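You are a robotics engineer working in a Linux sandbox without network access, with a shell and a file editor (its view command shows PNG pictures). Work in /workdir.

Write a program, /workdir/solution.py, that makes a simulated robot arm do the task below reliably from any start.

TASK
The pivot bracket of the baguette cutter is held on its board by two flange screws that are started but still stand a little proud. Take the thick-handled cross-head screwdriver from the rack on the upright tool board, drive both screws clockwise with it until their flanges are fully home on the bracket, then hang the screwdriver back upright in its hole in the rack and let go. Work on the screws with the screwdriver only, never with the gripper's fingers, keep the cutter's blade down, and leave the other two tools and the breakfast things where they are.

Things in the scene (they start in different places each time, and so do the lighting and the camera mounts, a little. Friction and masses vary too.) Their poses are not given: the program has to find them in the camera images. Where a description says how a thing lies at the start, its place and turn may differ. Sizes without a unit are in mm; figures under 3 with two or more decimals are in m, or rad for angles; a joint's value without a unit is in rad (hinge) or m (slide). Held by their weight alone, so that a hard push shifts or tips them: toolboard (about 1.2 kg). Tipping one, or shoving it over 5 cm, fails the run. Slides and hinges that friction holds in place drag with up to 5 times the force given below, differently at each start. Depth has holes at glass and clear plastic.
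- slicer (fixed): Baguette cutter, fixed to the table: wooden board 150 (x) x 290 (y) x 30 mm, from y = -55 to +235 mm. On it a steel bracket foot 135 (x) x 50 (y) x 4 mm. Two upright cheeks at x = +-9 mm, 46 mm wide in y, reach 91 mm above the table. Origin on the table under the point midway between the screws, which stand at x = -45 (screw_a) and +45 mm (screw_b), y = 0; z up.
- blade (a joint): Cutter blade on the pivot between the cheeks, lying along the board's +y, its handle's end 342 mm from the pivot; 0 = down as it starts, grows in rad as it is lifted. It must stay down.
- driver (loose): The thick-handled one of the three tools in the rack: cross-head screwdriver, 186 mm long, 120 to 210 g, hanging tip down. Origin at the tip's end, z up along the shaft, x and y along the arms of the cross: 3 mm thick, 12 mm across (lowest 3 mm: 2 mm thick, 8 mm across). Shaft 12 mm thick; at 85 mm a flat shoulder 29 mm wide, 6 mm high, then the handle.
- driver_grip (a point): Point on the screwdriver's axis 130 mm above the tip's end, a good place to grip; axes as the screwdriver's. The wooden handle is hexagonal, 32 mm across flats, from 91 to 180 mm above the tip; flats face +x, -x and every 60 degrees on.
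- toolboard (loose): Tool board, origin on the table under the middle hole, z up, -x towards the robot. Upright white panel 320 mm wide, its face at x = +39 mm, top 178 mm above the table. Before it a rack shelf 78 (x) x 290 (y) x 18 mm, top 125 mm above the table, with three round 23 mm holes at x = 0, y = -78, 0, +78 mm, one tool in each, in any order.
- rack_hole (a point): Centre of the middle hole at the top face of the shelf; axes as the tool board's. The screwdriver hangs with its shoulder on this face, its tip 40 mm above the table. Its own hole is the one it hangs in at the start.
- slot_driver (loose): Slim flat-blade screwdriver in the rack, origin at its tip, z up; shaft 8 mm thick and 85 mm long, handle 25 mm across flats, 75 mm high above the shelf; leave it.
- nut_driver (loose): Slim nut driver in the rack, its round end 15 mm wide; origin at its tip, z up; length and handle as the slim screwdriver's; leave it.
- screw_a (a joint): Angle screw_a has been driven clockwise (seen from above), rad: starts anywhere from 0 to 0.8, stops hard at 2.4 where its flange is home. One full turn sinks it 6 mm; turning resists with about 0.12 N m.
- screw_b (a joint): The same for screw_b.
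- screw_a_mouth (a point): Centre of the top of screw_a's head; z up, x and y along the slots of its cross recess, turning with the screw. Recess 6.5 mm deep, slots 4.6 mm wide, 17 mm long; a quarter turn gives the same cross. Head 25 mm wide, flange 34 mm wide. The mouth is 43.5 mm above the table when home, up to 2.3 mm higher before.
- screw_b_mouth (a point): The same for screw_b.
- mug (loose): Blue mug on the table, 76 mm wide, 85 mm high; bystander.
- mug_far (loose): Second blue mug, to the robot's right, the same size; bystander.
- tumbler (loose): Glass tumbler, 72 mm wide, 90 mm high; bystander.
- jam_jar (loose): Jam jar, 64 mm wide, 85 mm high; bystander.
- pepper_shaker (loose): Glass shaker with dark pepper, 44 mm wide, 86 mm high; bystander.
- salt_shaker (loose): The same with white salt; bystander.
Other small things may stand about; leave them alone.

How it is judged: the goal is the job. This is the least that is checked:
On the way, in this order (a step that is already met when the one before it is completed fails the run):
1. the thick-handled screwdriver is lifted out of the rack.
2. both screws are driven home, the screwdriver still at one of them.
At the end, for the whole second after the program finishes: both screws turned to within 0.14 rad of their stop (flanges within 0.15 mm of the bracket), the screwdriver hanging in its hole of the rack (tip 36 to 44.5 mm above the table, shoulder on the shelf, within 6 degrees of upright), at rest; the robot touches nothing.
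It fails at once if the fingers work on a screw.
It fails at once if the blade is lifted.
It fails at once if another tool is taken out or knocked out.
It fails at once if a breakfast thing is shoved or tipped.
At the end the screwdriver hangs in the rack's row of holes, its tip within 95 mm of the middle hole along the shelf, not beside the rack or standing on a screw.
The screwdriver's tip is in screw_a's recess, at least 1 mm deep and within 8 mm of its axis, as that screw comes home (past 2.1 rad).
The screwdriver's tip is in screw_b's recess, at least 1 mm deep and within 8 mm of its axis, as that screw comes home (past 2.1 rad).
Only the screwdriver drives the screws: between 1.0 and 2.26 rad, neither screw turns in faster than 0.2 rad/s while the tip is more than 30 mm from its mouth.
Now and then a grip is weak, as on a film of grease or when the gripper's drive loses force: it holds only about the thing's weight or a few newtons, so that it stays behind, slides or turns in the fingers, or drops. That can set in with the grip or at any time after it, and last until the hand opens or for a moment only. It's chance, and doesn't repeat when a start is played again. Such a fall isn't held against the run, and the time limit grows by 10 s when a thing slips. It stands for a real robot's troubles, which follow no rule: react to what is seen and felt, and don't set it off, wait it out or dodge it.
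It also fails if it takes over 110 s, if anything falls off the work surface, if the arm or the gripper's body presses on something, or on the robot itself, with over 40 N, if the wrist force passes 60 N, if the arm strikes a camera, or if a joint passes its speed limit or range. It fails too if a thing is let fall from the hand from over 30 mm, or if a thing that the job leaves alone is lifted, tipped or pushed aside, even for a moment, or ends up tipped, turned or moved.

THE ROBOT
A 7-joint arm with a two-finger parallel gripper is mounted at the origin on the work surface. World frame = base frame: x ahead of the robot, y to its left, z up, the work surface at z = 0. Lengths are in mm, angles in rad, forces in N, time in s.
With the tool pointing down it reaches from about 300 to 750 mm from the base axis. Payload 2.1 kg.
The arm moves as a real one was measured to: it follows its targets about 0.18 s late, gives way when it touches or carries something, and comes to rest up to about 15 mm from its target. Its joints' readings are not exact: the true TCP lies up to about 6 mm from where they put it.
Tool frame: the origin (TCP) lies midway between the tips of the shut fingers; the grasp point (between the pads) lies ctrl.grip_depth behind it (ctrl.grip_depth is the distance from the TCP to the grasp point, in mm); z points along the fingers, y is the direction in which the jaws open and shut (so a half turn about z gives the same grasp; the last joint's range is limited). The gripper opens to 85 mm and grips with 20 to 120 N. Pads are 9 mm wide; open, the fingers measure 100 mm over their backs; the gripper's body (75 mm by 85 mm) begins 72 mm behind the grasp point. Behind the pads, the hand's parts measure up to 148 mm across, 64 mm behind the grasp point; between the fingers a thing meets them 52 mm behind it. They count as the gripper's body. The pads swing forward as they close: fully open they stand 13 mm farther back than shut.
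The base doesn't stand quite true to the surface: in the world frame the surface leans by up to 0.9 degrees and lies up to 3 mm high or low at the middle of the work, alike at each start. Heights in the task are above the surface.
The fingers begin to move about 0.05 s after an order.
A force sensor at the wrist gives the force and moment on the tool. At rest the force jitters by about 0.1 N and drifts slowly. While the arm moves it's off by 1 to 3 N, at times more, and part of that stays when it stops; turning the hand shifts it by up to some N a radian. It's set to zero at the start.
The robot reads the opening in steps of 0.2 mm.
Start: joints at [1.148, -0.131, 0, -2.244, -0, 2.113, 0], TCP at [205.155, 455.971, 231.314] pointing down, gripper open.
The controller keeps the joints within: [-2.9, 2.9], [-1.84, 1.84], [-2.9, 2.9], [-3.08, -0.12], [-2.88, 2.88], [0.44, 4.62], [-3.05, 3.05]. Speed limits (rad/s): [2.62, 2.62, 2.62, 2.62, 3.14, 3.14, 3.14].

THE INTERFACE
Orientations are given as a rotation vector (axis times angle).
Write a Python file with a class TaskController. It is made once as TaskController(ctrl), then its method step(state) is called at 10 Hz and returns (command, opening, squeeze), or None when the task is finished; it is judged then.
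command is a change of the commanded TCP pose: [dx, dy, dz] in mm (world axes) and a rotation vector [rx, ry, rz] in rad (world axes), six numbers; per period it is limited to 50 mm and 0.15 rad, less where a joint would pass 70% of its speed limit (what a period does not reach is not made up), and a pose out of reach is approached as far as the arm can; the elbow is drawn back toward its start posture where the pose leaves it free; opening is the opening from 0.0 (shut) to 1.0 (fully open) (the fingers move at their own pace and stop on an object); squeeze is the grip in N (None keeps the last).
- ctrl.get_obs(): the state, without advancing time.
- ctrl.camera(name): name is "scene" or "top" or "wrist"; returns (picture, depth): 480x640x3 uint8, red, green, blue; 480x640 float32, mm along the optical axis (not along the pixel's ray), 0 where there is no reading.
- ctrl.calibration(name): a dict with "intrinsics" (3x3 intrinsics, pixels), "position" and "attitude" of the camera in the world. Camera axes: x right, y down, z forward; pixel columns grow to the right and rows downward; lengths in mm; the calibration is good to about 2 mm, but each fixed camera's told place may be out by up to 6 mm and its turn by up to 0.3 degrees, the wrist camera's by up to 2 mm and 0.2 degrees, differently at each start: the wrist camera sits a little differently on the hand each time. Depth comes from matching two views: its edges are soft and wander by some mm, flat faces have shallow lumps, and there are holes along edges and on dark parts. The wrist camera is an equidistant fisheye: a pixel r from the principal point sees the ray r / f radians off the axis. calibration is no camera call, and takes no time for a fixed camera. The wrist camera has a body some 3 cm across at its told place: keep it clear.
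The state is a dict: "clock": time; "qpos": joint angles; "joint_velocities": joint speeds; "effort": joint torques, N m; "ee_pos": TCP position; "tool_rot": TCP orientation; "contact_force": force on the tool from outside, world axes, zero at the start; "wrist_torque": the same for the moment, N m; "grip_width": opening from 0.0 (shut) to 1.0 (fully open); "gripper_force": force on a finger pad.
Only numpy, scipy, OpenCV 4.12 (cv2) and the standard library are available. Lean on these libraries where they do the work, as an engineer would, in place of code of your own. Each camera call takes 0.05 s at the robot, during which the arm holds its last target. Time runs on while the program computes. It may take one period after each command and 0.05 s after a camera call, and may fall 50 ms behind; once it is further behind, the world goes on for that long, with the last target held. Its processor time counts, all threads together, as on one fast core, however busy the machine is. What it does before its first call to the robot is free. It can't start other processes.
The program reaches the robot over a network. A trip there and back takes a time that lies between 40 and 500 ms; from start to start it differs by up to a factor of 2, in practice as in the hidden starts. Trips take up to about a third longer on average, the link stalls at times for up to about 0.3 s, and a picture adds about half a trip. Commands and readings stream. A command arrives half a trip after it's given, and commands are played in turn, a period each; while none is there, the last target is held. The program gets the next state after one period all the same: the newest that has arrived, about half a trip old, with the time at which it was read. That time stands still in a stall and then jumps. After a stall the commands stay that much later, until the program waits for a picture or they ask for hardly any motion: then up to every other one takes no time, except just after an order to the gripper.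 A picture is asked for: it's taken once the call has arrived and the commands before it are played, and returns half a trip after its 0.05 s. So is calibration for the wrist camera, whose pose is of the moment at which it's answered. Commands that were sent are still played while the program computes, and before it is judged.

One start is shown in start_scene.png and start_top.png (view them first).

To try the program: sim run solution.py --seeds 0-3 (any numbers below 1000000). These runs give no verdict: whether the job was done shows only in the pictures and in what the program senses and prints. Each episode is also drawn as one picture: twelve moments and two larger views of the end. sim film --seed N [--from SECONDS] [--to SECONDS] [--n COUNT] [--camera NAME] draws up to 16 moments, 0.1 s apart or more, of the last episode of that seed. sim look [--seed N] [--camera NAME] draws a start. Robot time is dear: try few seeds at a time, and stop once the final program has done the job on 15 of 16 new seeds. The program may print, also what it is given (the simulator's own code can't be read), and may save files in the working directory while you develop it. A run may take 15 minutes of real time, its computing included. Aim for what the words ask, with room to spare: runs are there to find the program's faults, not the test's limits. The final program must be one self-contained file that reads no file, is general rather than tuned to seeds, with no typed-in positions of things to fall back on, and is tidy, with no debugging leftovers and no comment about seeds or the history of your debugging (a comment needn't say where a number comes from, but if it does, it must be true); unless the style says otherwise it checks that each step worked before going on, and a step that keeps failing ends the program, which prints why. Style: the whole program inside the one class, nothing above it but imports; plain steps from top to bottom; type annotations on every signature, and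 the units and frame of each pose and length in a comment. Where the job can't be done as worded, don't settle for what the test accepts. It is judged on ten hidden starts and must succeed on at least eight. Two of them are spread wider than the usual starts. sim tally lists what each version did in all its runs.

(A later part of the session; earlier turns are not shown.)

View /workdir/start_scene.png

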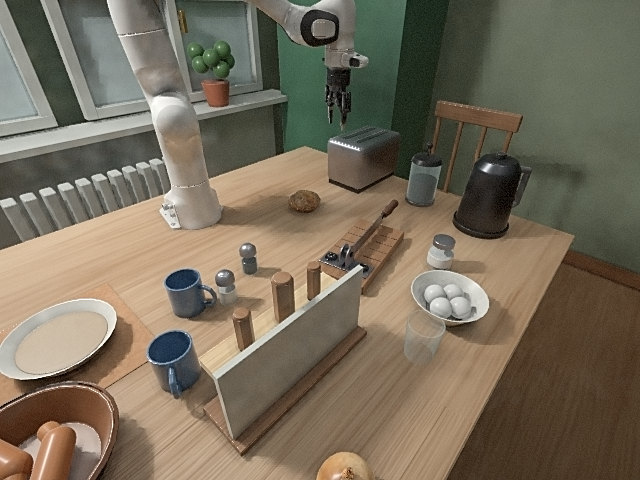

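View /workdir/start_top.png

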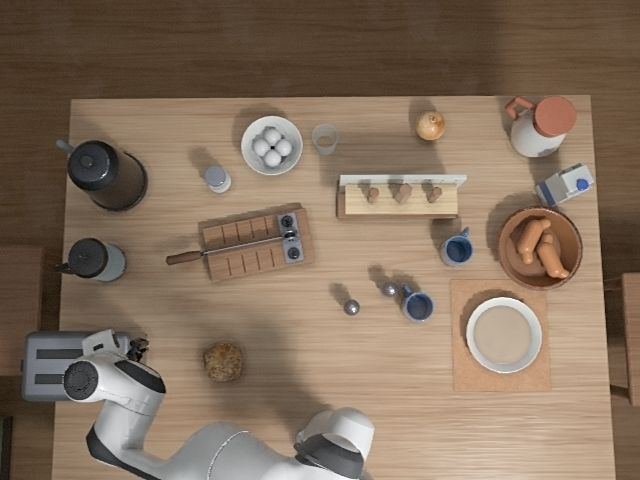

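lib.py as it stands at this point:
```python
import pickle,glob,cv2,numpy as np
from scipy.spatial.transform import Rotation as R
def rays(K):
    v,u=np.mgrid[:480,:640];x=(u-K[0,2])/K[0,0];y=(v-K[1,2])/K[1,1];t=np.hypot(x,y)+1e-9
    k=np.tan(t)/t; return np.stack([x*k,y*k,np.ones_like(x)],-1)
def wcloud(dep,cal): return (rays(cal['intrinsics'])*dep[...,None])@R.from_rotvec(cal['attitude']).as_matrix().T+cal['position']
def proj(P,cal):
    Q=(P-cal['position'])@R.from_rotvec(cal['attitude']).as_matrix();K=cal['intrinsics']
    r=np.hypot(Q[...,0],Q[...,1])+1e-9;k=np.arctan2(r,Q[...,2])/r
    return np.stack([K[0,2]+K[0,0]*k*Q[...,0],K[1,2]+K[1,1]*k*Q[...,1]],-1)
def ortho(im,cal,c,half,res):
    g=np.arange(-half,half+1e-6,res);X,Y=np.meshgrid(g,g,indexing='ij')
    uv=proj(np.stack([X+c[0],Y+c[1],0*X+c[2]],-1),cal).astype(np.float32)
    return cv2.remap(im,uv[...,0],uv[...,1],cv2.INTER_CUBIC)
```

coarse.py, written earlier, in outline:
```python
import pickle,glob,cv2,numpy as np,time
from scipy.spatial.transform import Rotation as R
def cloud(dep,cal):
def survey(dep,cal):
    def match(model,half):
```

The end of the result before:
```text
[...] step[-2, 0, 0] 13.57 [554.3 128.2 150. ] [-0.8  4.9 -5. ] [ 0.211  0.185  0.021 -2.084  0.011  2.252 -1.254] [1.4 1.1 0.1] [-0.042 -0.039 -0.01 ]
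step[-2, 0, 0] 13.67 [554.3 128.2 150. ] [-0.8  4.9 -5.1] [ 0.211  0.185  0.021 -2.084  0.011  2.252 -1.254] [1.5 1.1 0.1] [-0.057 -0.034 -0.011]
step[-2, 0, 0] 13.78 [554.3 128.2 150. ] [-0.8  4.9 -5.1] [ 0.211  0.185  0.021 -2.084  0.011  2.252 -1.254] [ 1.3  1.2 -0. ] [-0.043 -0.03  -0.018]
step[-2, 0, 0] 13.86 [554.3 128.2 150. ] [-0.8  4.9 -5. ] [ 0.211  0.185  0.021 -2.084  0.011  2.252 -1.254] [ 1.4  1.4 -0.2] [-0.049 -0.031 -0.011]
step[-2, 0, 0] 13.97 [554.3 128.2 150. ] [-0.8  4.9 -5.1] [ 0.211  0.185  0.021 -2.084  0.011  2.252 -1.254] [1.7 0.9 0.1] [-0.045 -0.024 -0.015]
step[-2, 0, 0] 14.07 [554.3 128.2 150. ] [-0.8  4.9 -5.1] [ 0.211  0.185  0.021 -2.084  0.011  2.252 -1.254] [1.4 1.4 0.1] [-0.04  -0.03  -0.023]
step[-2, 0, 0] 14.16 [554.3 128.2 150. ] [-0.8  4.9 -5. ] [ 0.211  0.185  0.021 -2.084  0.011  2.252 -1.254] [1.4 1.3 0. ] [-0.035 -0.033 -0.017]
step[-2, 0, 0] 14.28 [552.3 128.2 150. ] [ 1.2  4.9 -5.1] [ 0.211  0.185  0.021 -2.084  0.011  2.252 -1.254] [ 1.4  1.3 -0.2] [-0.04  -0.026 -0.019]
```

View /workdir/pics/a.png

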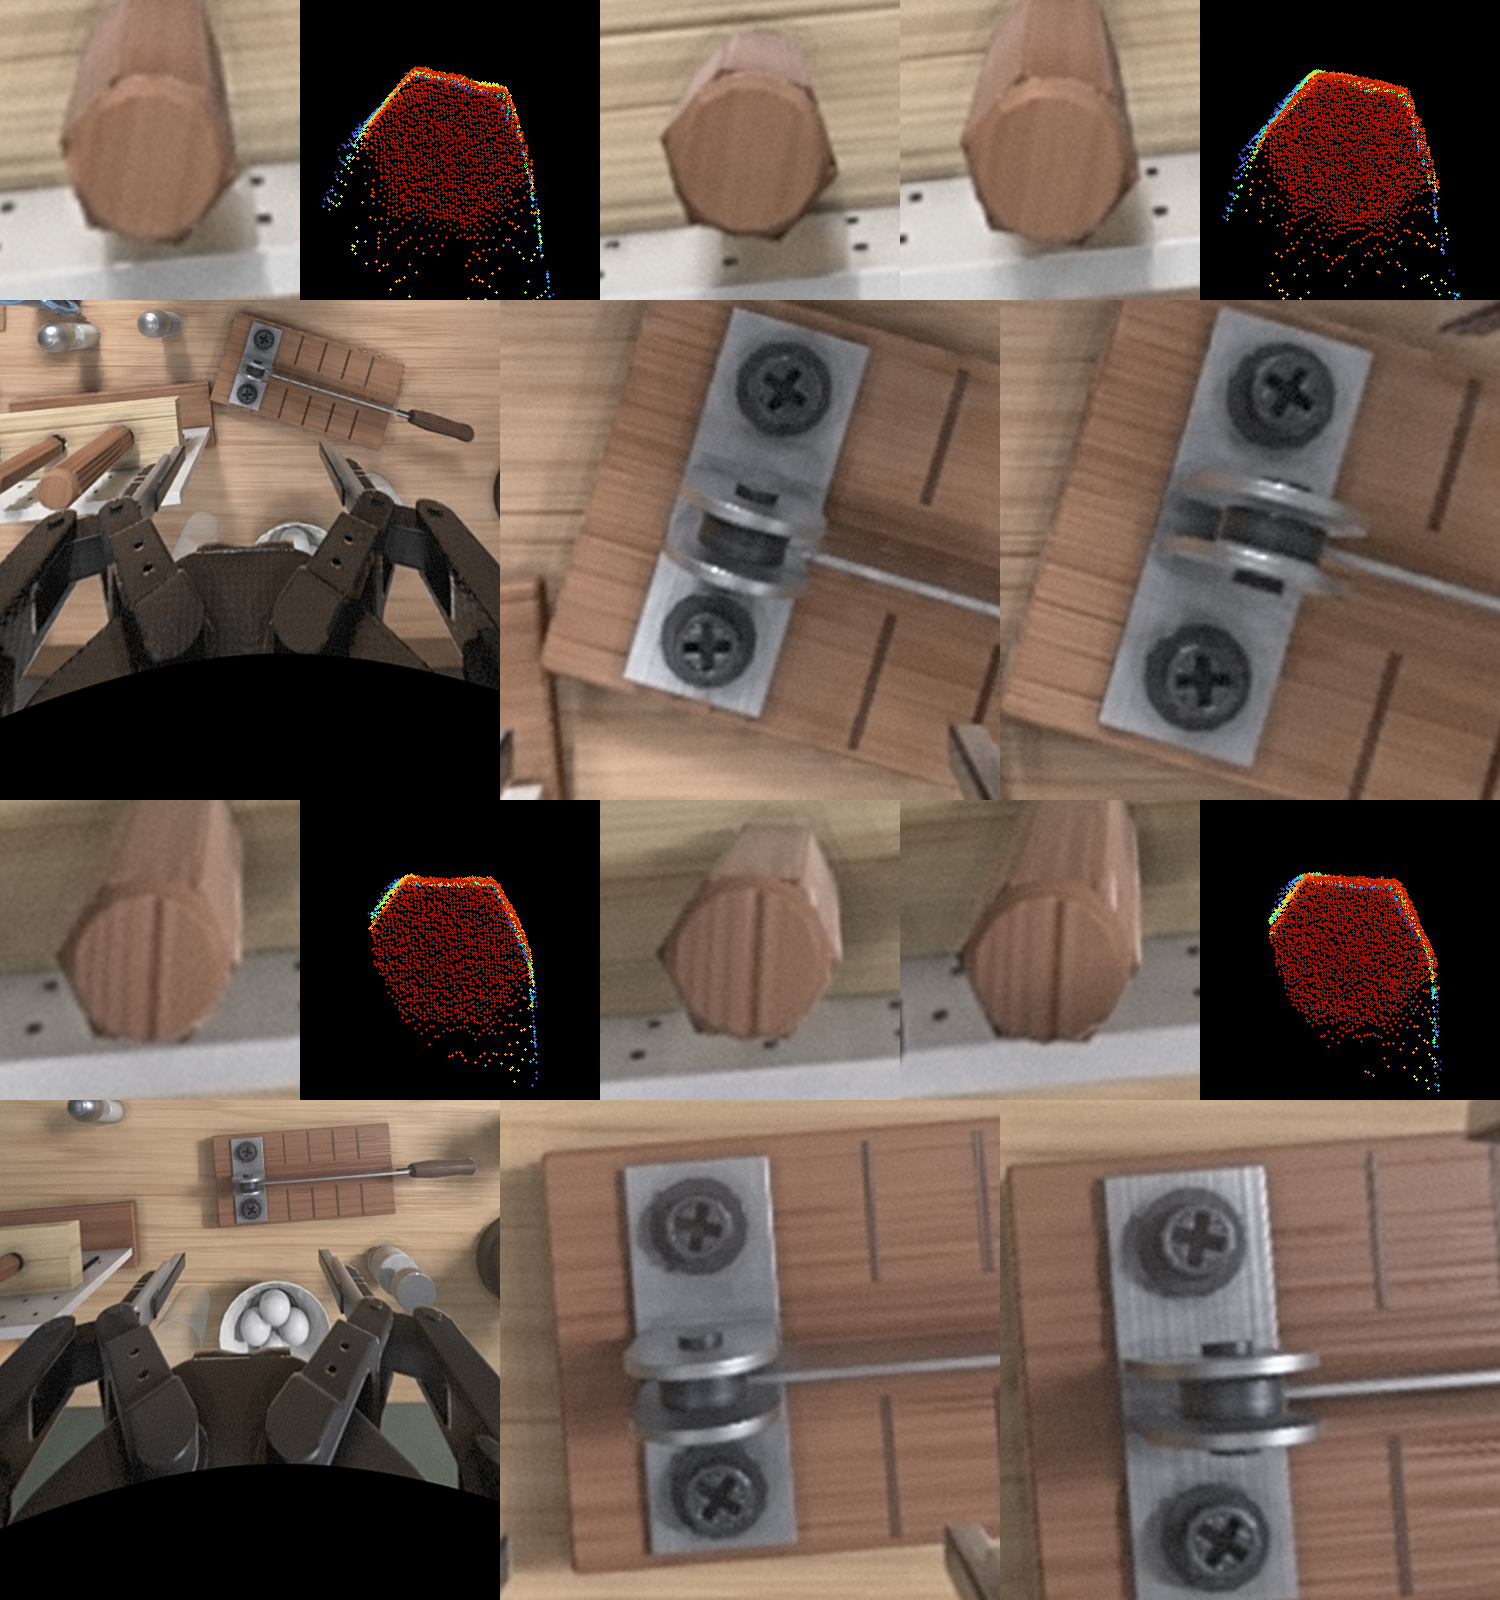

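```bash
cd /workdir; cat >> lib.py <<'E'
from scipy.optimize import least_squares
def hexfit(dep,cal,guess,table):
    P=wcloud(dep,cal)[dep>0];P=P[np.linalg.norm(P[:,:2]-guess[:2],axis=1)<45]
    Q=P[np.abs(P[:,2]-table-226)<12]; z=np.percentile(Q[:,2],70); c=np.median(Q[Q[:,2]>z-2],0)
    top=np.median(Q[np.linalg.norm(Q[:,:2]-c[:2],axis=1)<9,2])
    S=P[(P[:,2]<top-12)&(P[:,2]>top-85)&(np.linalg.norm(P[:,:2]-c[:2],axis=1)<22)]
    S=S[(S[:,:2]-c[:2])@(cal['position'][:2]-c[:2])>0]
    def res(x):
        a=x[2]+np.arange(6)*np.pi/3
        return np.r_[((S[:,:2]-x[:2])@np.array([np.cos(a),np.sin(a)])).max(1)-16,(x[:2]-c[:2])*.5]
    r=min((least_squares(res,[c[0],c[1],a],loss='cauchy',f_scale=.5,max_nfev=12) for a in (-.35,0,.35)),key=lambda r:r.cost)
    print('hex',c.round(1),r.x[:2].round(1),round(top,1),np.degrees(r.x[2]).round(1),len(S),np.median(np.abs(r.fun)).round(2))
    return np.r_[r.x[:2],top],r.x[2]
def screwfit(im,cal,c,half=22):
    res=.5;g=cv2.cvtColor(ortho(im,cal,c,half,res),cv2.COLOR_RGB2GRAY).astype(np.float32)
    g=np.log(g+10)
    n=22;X,Y=np.mgrid[-n:n+1,-n:n+1]*res;best=(-9,)
    mask=(np.hypot(X,Y)<11).astype(np.float32)
    for a in np.radians(np.arange(0,90,3)):
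        x=np.abs(X*np.cos(a)+Y*np.sin(a));y=np.abs(-X*np.sin(a)+Y*np.cos(a))
        T=np.clip(np.maximum(np.minimum(x,y)-2.3,np.maximum(x,y)-8.5)/1.2+.5,0,1).astype(np.float32)
        T=(T-T[mask>0].mean())*mask
        s=cv2.matchTemplate(g,T,cv2.TM_CCORR)
        v=cv2.matchTemplate(g*g,mask,cv2.TM_CCORR)-cv2.matchTemplate(g,mask,cv2.TM_CCORR)**2/mask.sum()
        s=s/np.sqrt(np.maximum(v,1e-3)*(T*T).sum())
        i=np.unravel_index(s.argmax(),s.shape)
        if s[i]>best[0]: best=(s[i],np.r_[(np.array(i)+n)*res-half+c[:2],c[2]],a)
    return best
E
cat > v3.py <<'E'
from lib import *
from coarse import survey
np.set_printoptions(precision=3,suppress=True,linewidth=200)
for k,f in enumerate(sorted(glob.glob('data/p1*.pkl'))):
    log,pics=pickle.load(open(f,'rb'))
    pl,drv,a,o,yaw=survey(pics[0][2][1],pics[0][3])
    for tag,n,(im,dep),cal,st in pics[4:7]: hexfit(dep,cal,drv,pl@[drv[0],drv[1],1])
    for tag,n,(im,dep),cal,st in pics[1:4]:
        P=wcloud(dep,cal);m=(dep>0)&(np.linalg.norm(P[...,:2]-o,axis=-1)<70)&(P[...,2]<50)&(P[...,2]>20)
        z=np.median(P[m][:,2]);print(tag,z)
        for s in (-45,45): print(screwfit(im,cal,np.r_[o+s*np.array([np.cos(yaw),np.sin(yaw)]),z+12],30))
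for l in log[88:200:3]: print(l['tag'],round(l['clock'],2),(l['ee_pos']-l['p']).round(1),l['effort'])
E
python3 v3.py
```

```text
rack 569.0410766601562 -146.3344268798828 93.55487060546875 326.3396911621094 6.216292858123782 93 [547.597 -60.701 222.186]
cutter 2523.0 [481.193  95.486] -16.0 0.3690950870513916 [-0.002 -0.007  1.213]
hex [546.5 -68.5 231.4] [548.1 -69.8] 231.9 -12.3 920 0.26
hex [547.4 -67.6 231.1] [548.5 -68.6] 231.6 -10.6 518 0.27
hex [546.2 -67.5 231. ] [548.2 -68.4] 231.6 -11.3 1310 0.37
cut 37.16932000265888
(np.float32(0.84742737), array([435.436, 102.89 ,  49.169]), np.float64(0.9948376736367679))
(np.float32(0.7156251), array([521.449,  76.583,  49.169]), np.float64(0.0))
cutlow 36.360418387962824
(np.float32(0.8285316), array([434.436, 105.89 ,  48.36 ]), np.float64(0.9424777960769379))
(np.float32(0.72257024), array([520.449,  80.083,  48.36 ]), np.float64(0.0))
cutlow2 36.77177829558201
(np.float32(0.84955645), array([433.936, 106.39 ,  48.772]), np.float64(0.9948376736367679))
(np.float32(0.8295974), array([519.949,  81.083,  48.772]), np.float64(0.05235987755982989))
rack 659.218505859375 -228.87355041503906 102.65116119384766 319.56121826171875 4.874944210052492 73 [ 641.717 -222.613  219.932]
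cutter 2453.0 [552.278 128.219] 4.0 0.3636651039123535 [-0.001 -0.003  0.98 ]
hex [ 649.1 -241.5  231.9] [ 651.3 -242.2] 232.4 -2.0 1067 0.32
hex [ 649.6 -240.5  231.9] [ 651.  -241.5] 232.5 -6.3 754 0.34
hex [ 648.8 -241.5  231.9] [ 650.7 -242.6] 232.4 -3.8 1578 0.28
cut 34.46644508058063
(np.float32(0.83907264), array([518.888, 108.08 ,  46.466]), np.float64(1.361356816555577))
(np.float32(0.87038314), array([609.668, 114.358,  46.466]), np.float64(0.9948376736367679))
cutlow 34.329194696716144
(np.float32(0.8494639), array([517.888, 110.08 ,  46.329]), np.float64(1.361356816555577))
(np.float32(0.8707341), array([608.668, 116.858,  46.329]), np.float64(0.9948376736367679))
cutlow2 34.90719779867399
(np.float32(0.850363), array([518.888, 112.58 ,  46.907]), np.float64(1.361356816555577))
(np.float32(0.86269253), array([609.168, 119.858,  46.907]), np.float64(0.9948376736367679))
step[1, 0, 0] 10.24 [-0.4  5.5 -5.2] [ -0.571 -38.375   0.634  22.172  -0.237   3.078  -0.521]
step[1, 0, 0] 10.97 [-0.4  5.5 -5.2] [ -0.494 -38.31    0.391  22.339  -0.223   3.088  -0.508]
step[1, 0, 0] 11.27 [-0.3  5.5 -5.1] [ -0.371 -38.284   0.245  22.38   -0.197   3.074  -0.515]
step[1, 0, 0] 11.57 [-1.3  5.5 -5.1] [ -0.287 -38.288   0.124  22.37   -0.165   3.068  -0.507]
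step[1, 0, 0] 11.88 [-1.3  5.5 -5.1] [ -0.257 -38.195  -0.051  22.512  -0.174   3.08   -0.523]
step[1, 0, 0] 12.15 [-1.2  5.6 -5.1] [ -0.187 -38.169  -0.142  22.553  -0.148   3.069  -0.506]
step[2, 0, 0] 12.47 [-3.2  5.6 -5.1] [ -0.117 -38.197  -0.251  22.563  -0.144   3.076  -0.529]
step[2, 0, 0] 12.76 [-3.2  5.6 -5.1] [ -0.132 -38.091  -0.405  22.74   -0.128   3.079  -0.513]
step[2, 0, 0] 13.07 [-2.9  5.3 -5.1] [ -0.012 -38.     -0.396  22.925  -0.118   3.08   -0.506]
step[-2, 0, 0] 13.38 [-0.8  5.  -5.1] [  0.068 -37.993  -0.409  22.927  -0.1     3.071  -0.522]
step[-2, 0, 0] 13.67 [-0.8  4.9 -5.1] [  0.215 -38.078  -0.365  22.695  -0.084   3.063  -0.497]
step[-2, 0, 0] 13.97 [-0.8  4.9 -5.1] [  0.306 -38.152  -0.371  22.522  -0.086   3.042  -0.505]
step[-2, 0, 0] 14.28 [ 1.2  4.9 -5.1] [  0.339 -38.174  -0.418  22.524  -0.073   3.039  -0.499]
step[-2, 0, 0] 14.57 [ 1.2  4.8 -5.1] [  0.481 -38.263  -0.346  22.256  -0.068   3.034  -0.503]
step[-2, 0, 0] 14.88 [ 1.   4.8 -5.2] [  0.555 -38.362  -0.353  22.196  -0.049   3.017  -0.5  ]
step[-4, 0, 0] 15.17 [ 5.   4.8 -5.2] [  0.546 -38.384  -0.396  22.193  -0.063   3.021  -0.503]
step[-4, 0, 0] 15.47 [ 4.9  4.8 -5.3] [  0.671 -38.529  -0.305  21.902  -0.044   3.02   -0.493]
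step[-4, 0, 0] 15.76 [ 1.1  4.8 -5.3] [  0.48  -37.932  -0.496  22.219  -0.028   3.079  -0.466]
step[0, 2, 0] 16.07 [ 0.7  2.6 -5. ] [  0.565 -37.916  -0.414  22.151  -0.038   3.054  -0.47 ]
step[0, 2, 0] 16.38 [ 0.7  2.6 -5. ] [  0.724 -37.915  -0.266  22.171  -0.012   3.072  -0.46 ]
step[0, 2, 0] 16.68 [ 0.3  4.4 -5. ] [  0.4   -37.88   -0.49   22.23   -0.001   3.075  -0.382]
step[0, 2, 0] 16.96 [ 0.3  2.4 -5. ] [  0.522 -37.868  -0.425  22.235   0.012   3.077  -0.396]
step[0, 2, 0] 17.27 [ 0.3  2.3 -5. ] [  0.716 -37.856  -0.268  22.258   0.02    3.072  -0.369]
step[0, 2, 0] 17.52 [-0.   3.8 -5. ] [  0.381 -37.83   -0.492  22.331   0.043   3.068  -0.278]
step[0, -2, 0] 17.88 [-0.1  6.1 -5. ] [  0.525 -37.837  -0.426  22.315   0.046   3.089  -0.305]
step[0, -2, 0] 18.18 [-0.1  6.1 -5. ] [  0.373 -37.844  -0.585  22.294   0.032   3.083  -0.325]
step[0, -2, 0] 18.45 [ 0.3  4.4 -5. ] [  0.516 -37.878  -0.327  22.222   0.037   3.063  -0.391]
step[0, -4, 0] 18.77 [ 0.4  8.3 -5. ] [  0.467 -37.88   -0.401  22.223   0.028   3.069  -0.388]
step[0, -4, 0] 19.06 [ 0.4  8.3 -5. ] [  0.316 -37.9    -0.559  22.193   0.03    3.06   -0.406]
step[0, -4, 0] 19.38 [ 0.8  4.9 -5.2] [  0.302 -37.991  -0.284  22.157   0.026   3.08   -0.513]
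step[0, 0, 2] 19.68 [ 0.8  4.8 -7.2] [  0.24  -37.962  -0.361  22.143   0.016   3.08   -0.508]
step[0, 0, 2] 19.95 [ 0.8  4.8 -7.2] [  0.227 -38.022  -0.371  22.161   0.022   3.073  -0.502]
step[0, 0, 2] 20.26 [ 1.3  4.9 -5.5] [  0.246 -37.751  -0.368  22.119   0.028   2.898  -0.504]
step[0, 0, -4] 20.57 [ 1.4  4.9 -1.2] [  0.222 -37.814  -0.342  22.188   0.029   2.918  -0.498]
step[0, 0, -4] 20.88 [ 1.4  4.9 -1.2] [  0.204 -37.478  -0.338  21.963   0.016   2.941  -0.502]
step[0, 0, -4] 21.18 [-0.4  4.5 -3.6] [  0.214 -37.338  -0.352  22.271   0.016   3.086  -0.509]
up 21.48 [-0.6  4.5 -4.5] [  0.202 -37.27   -0.344  22.165   0.02    3.07   -0.507]
up 21.76 [ -0.8   4.3 -13.6] [  0.201 -37.295  -0.35   22.178   0.018   3.069  -0.475]
```

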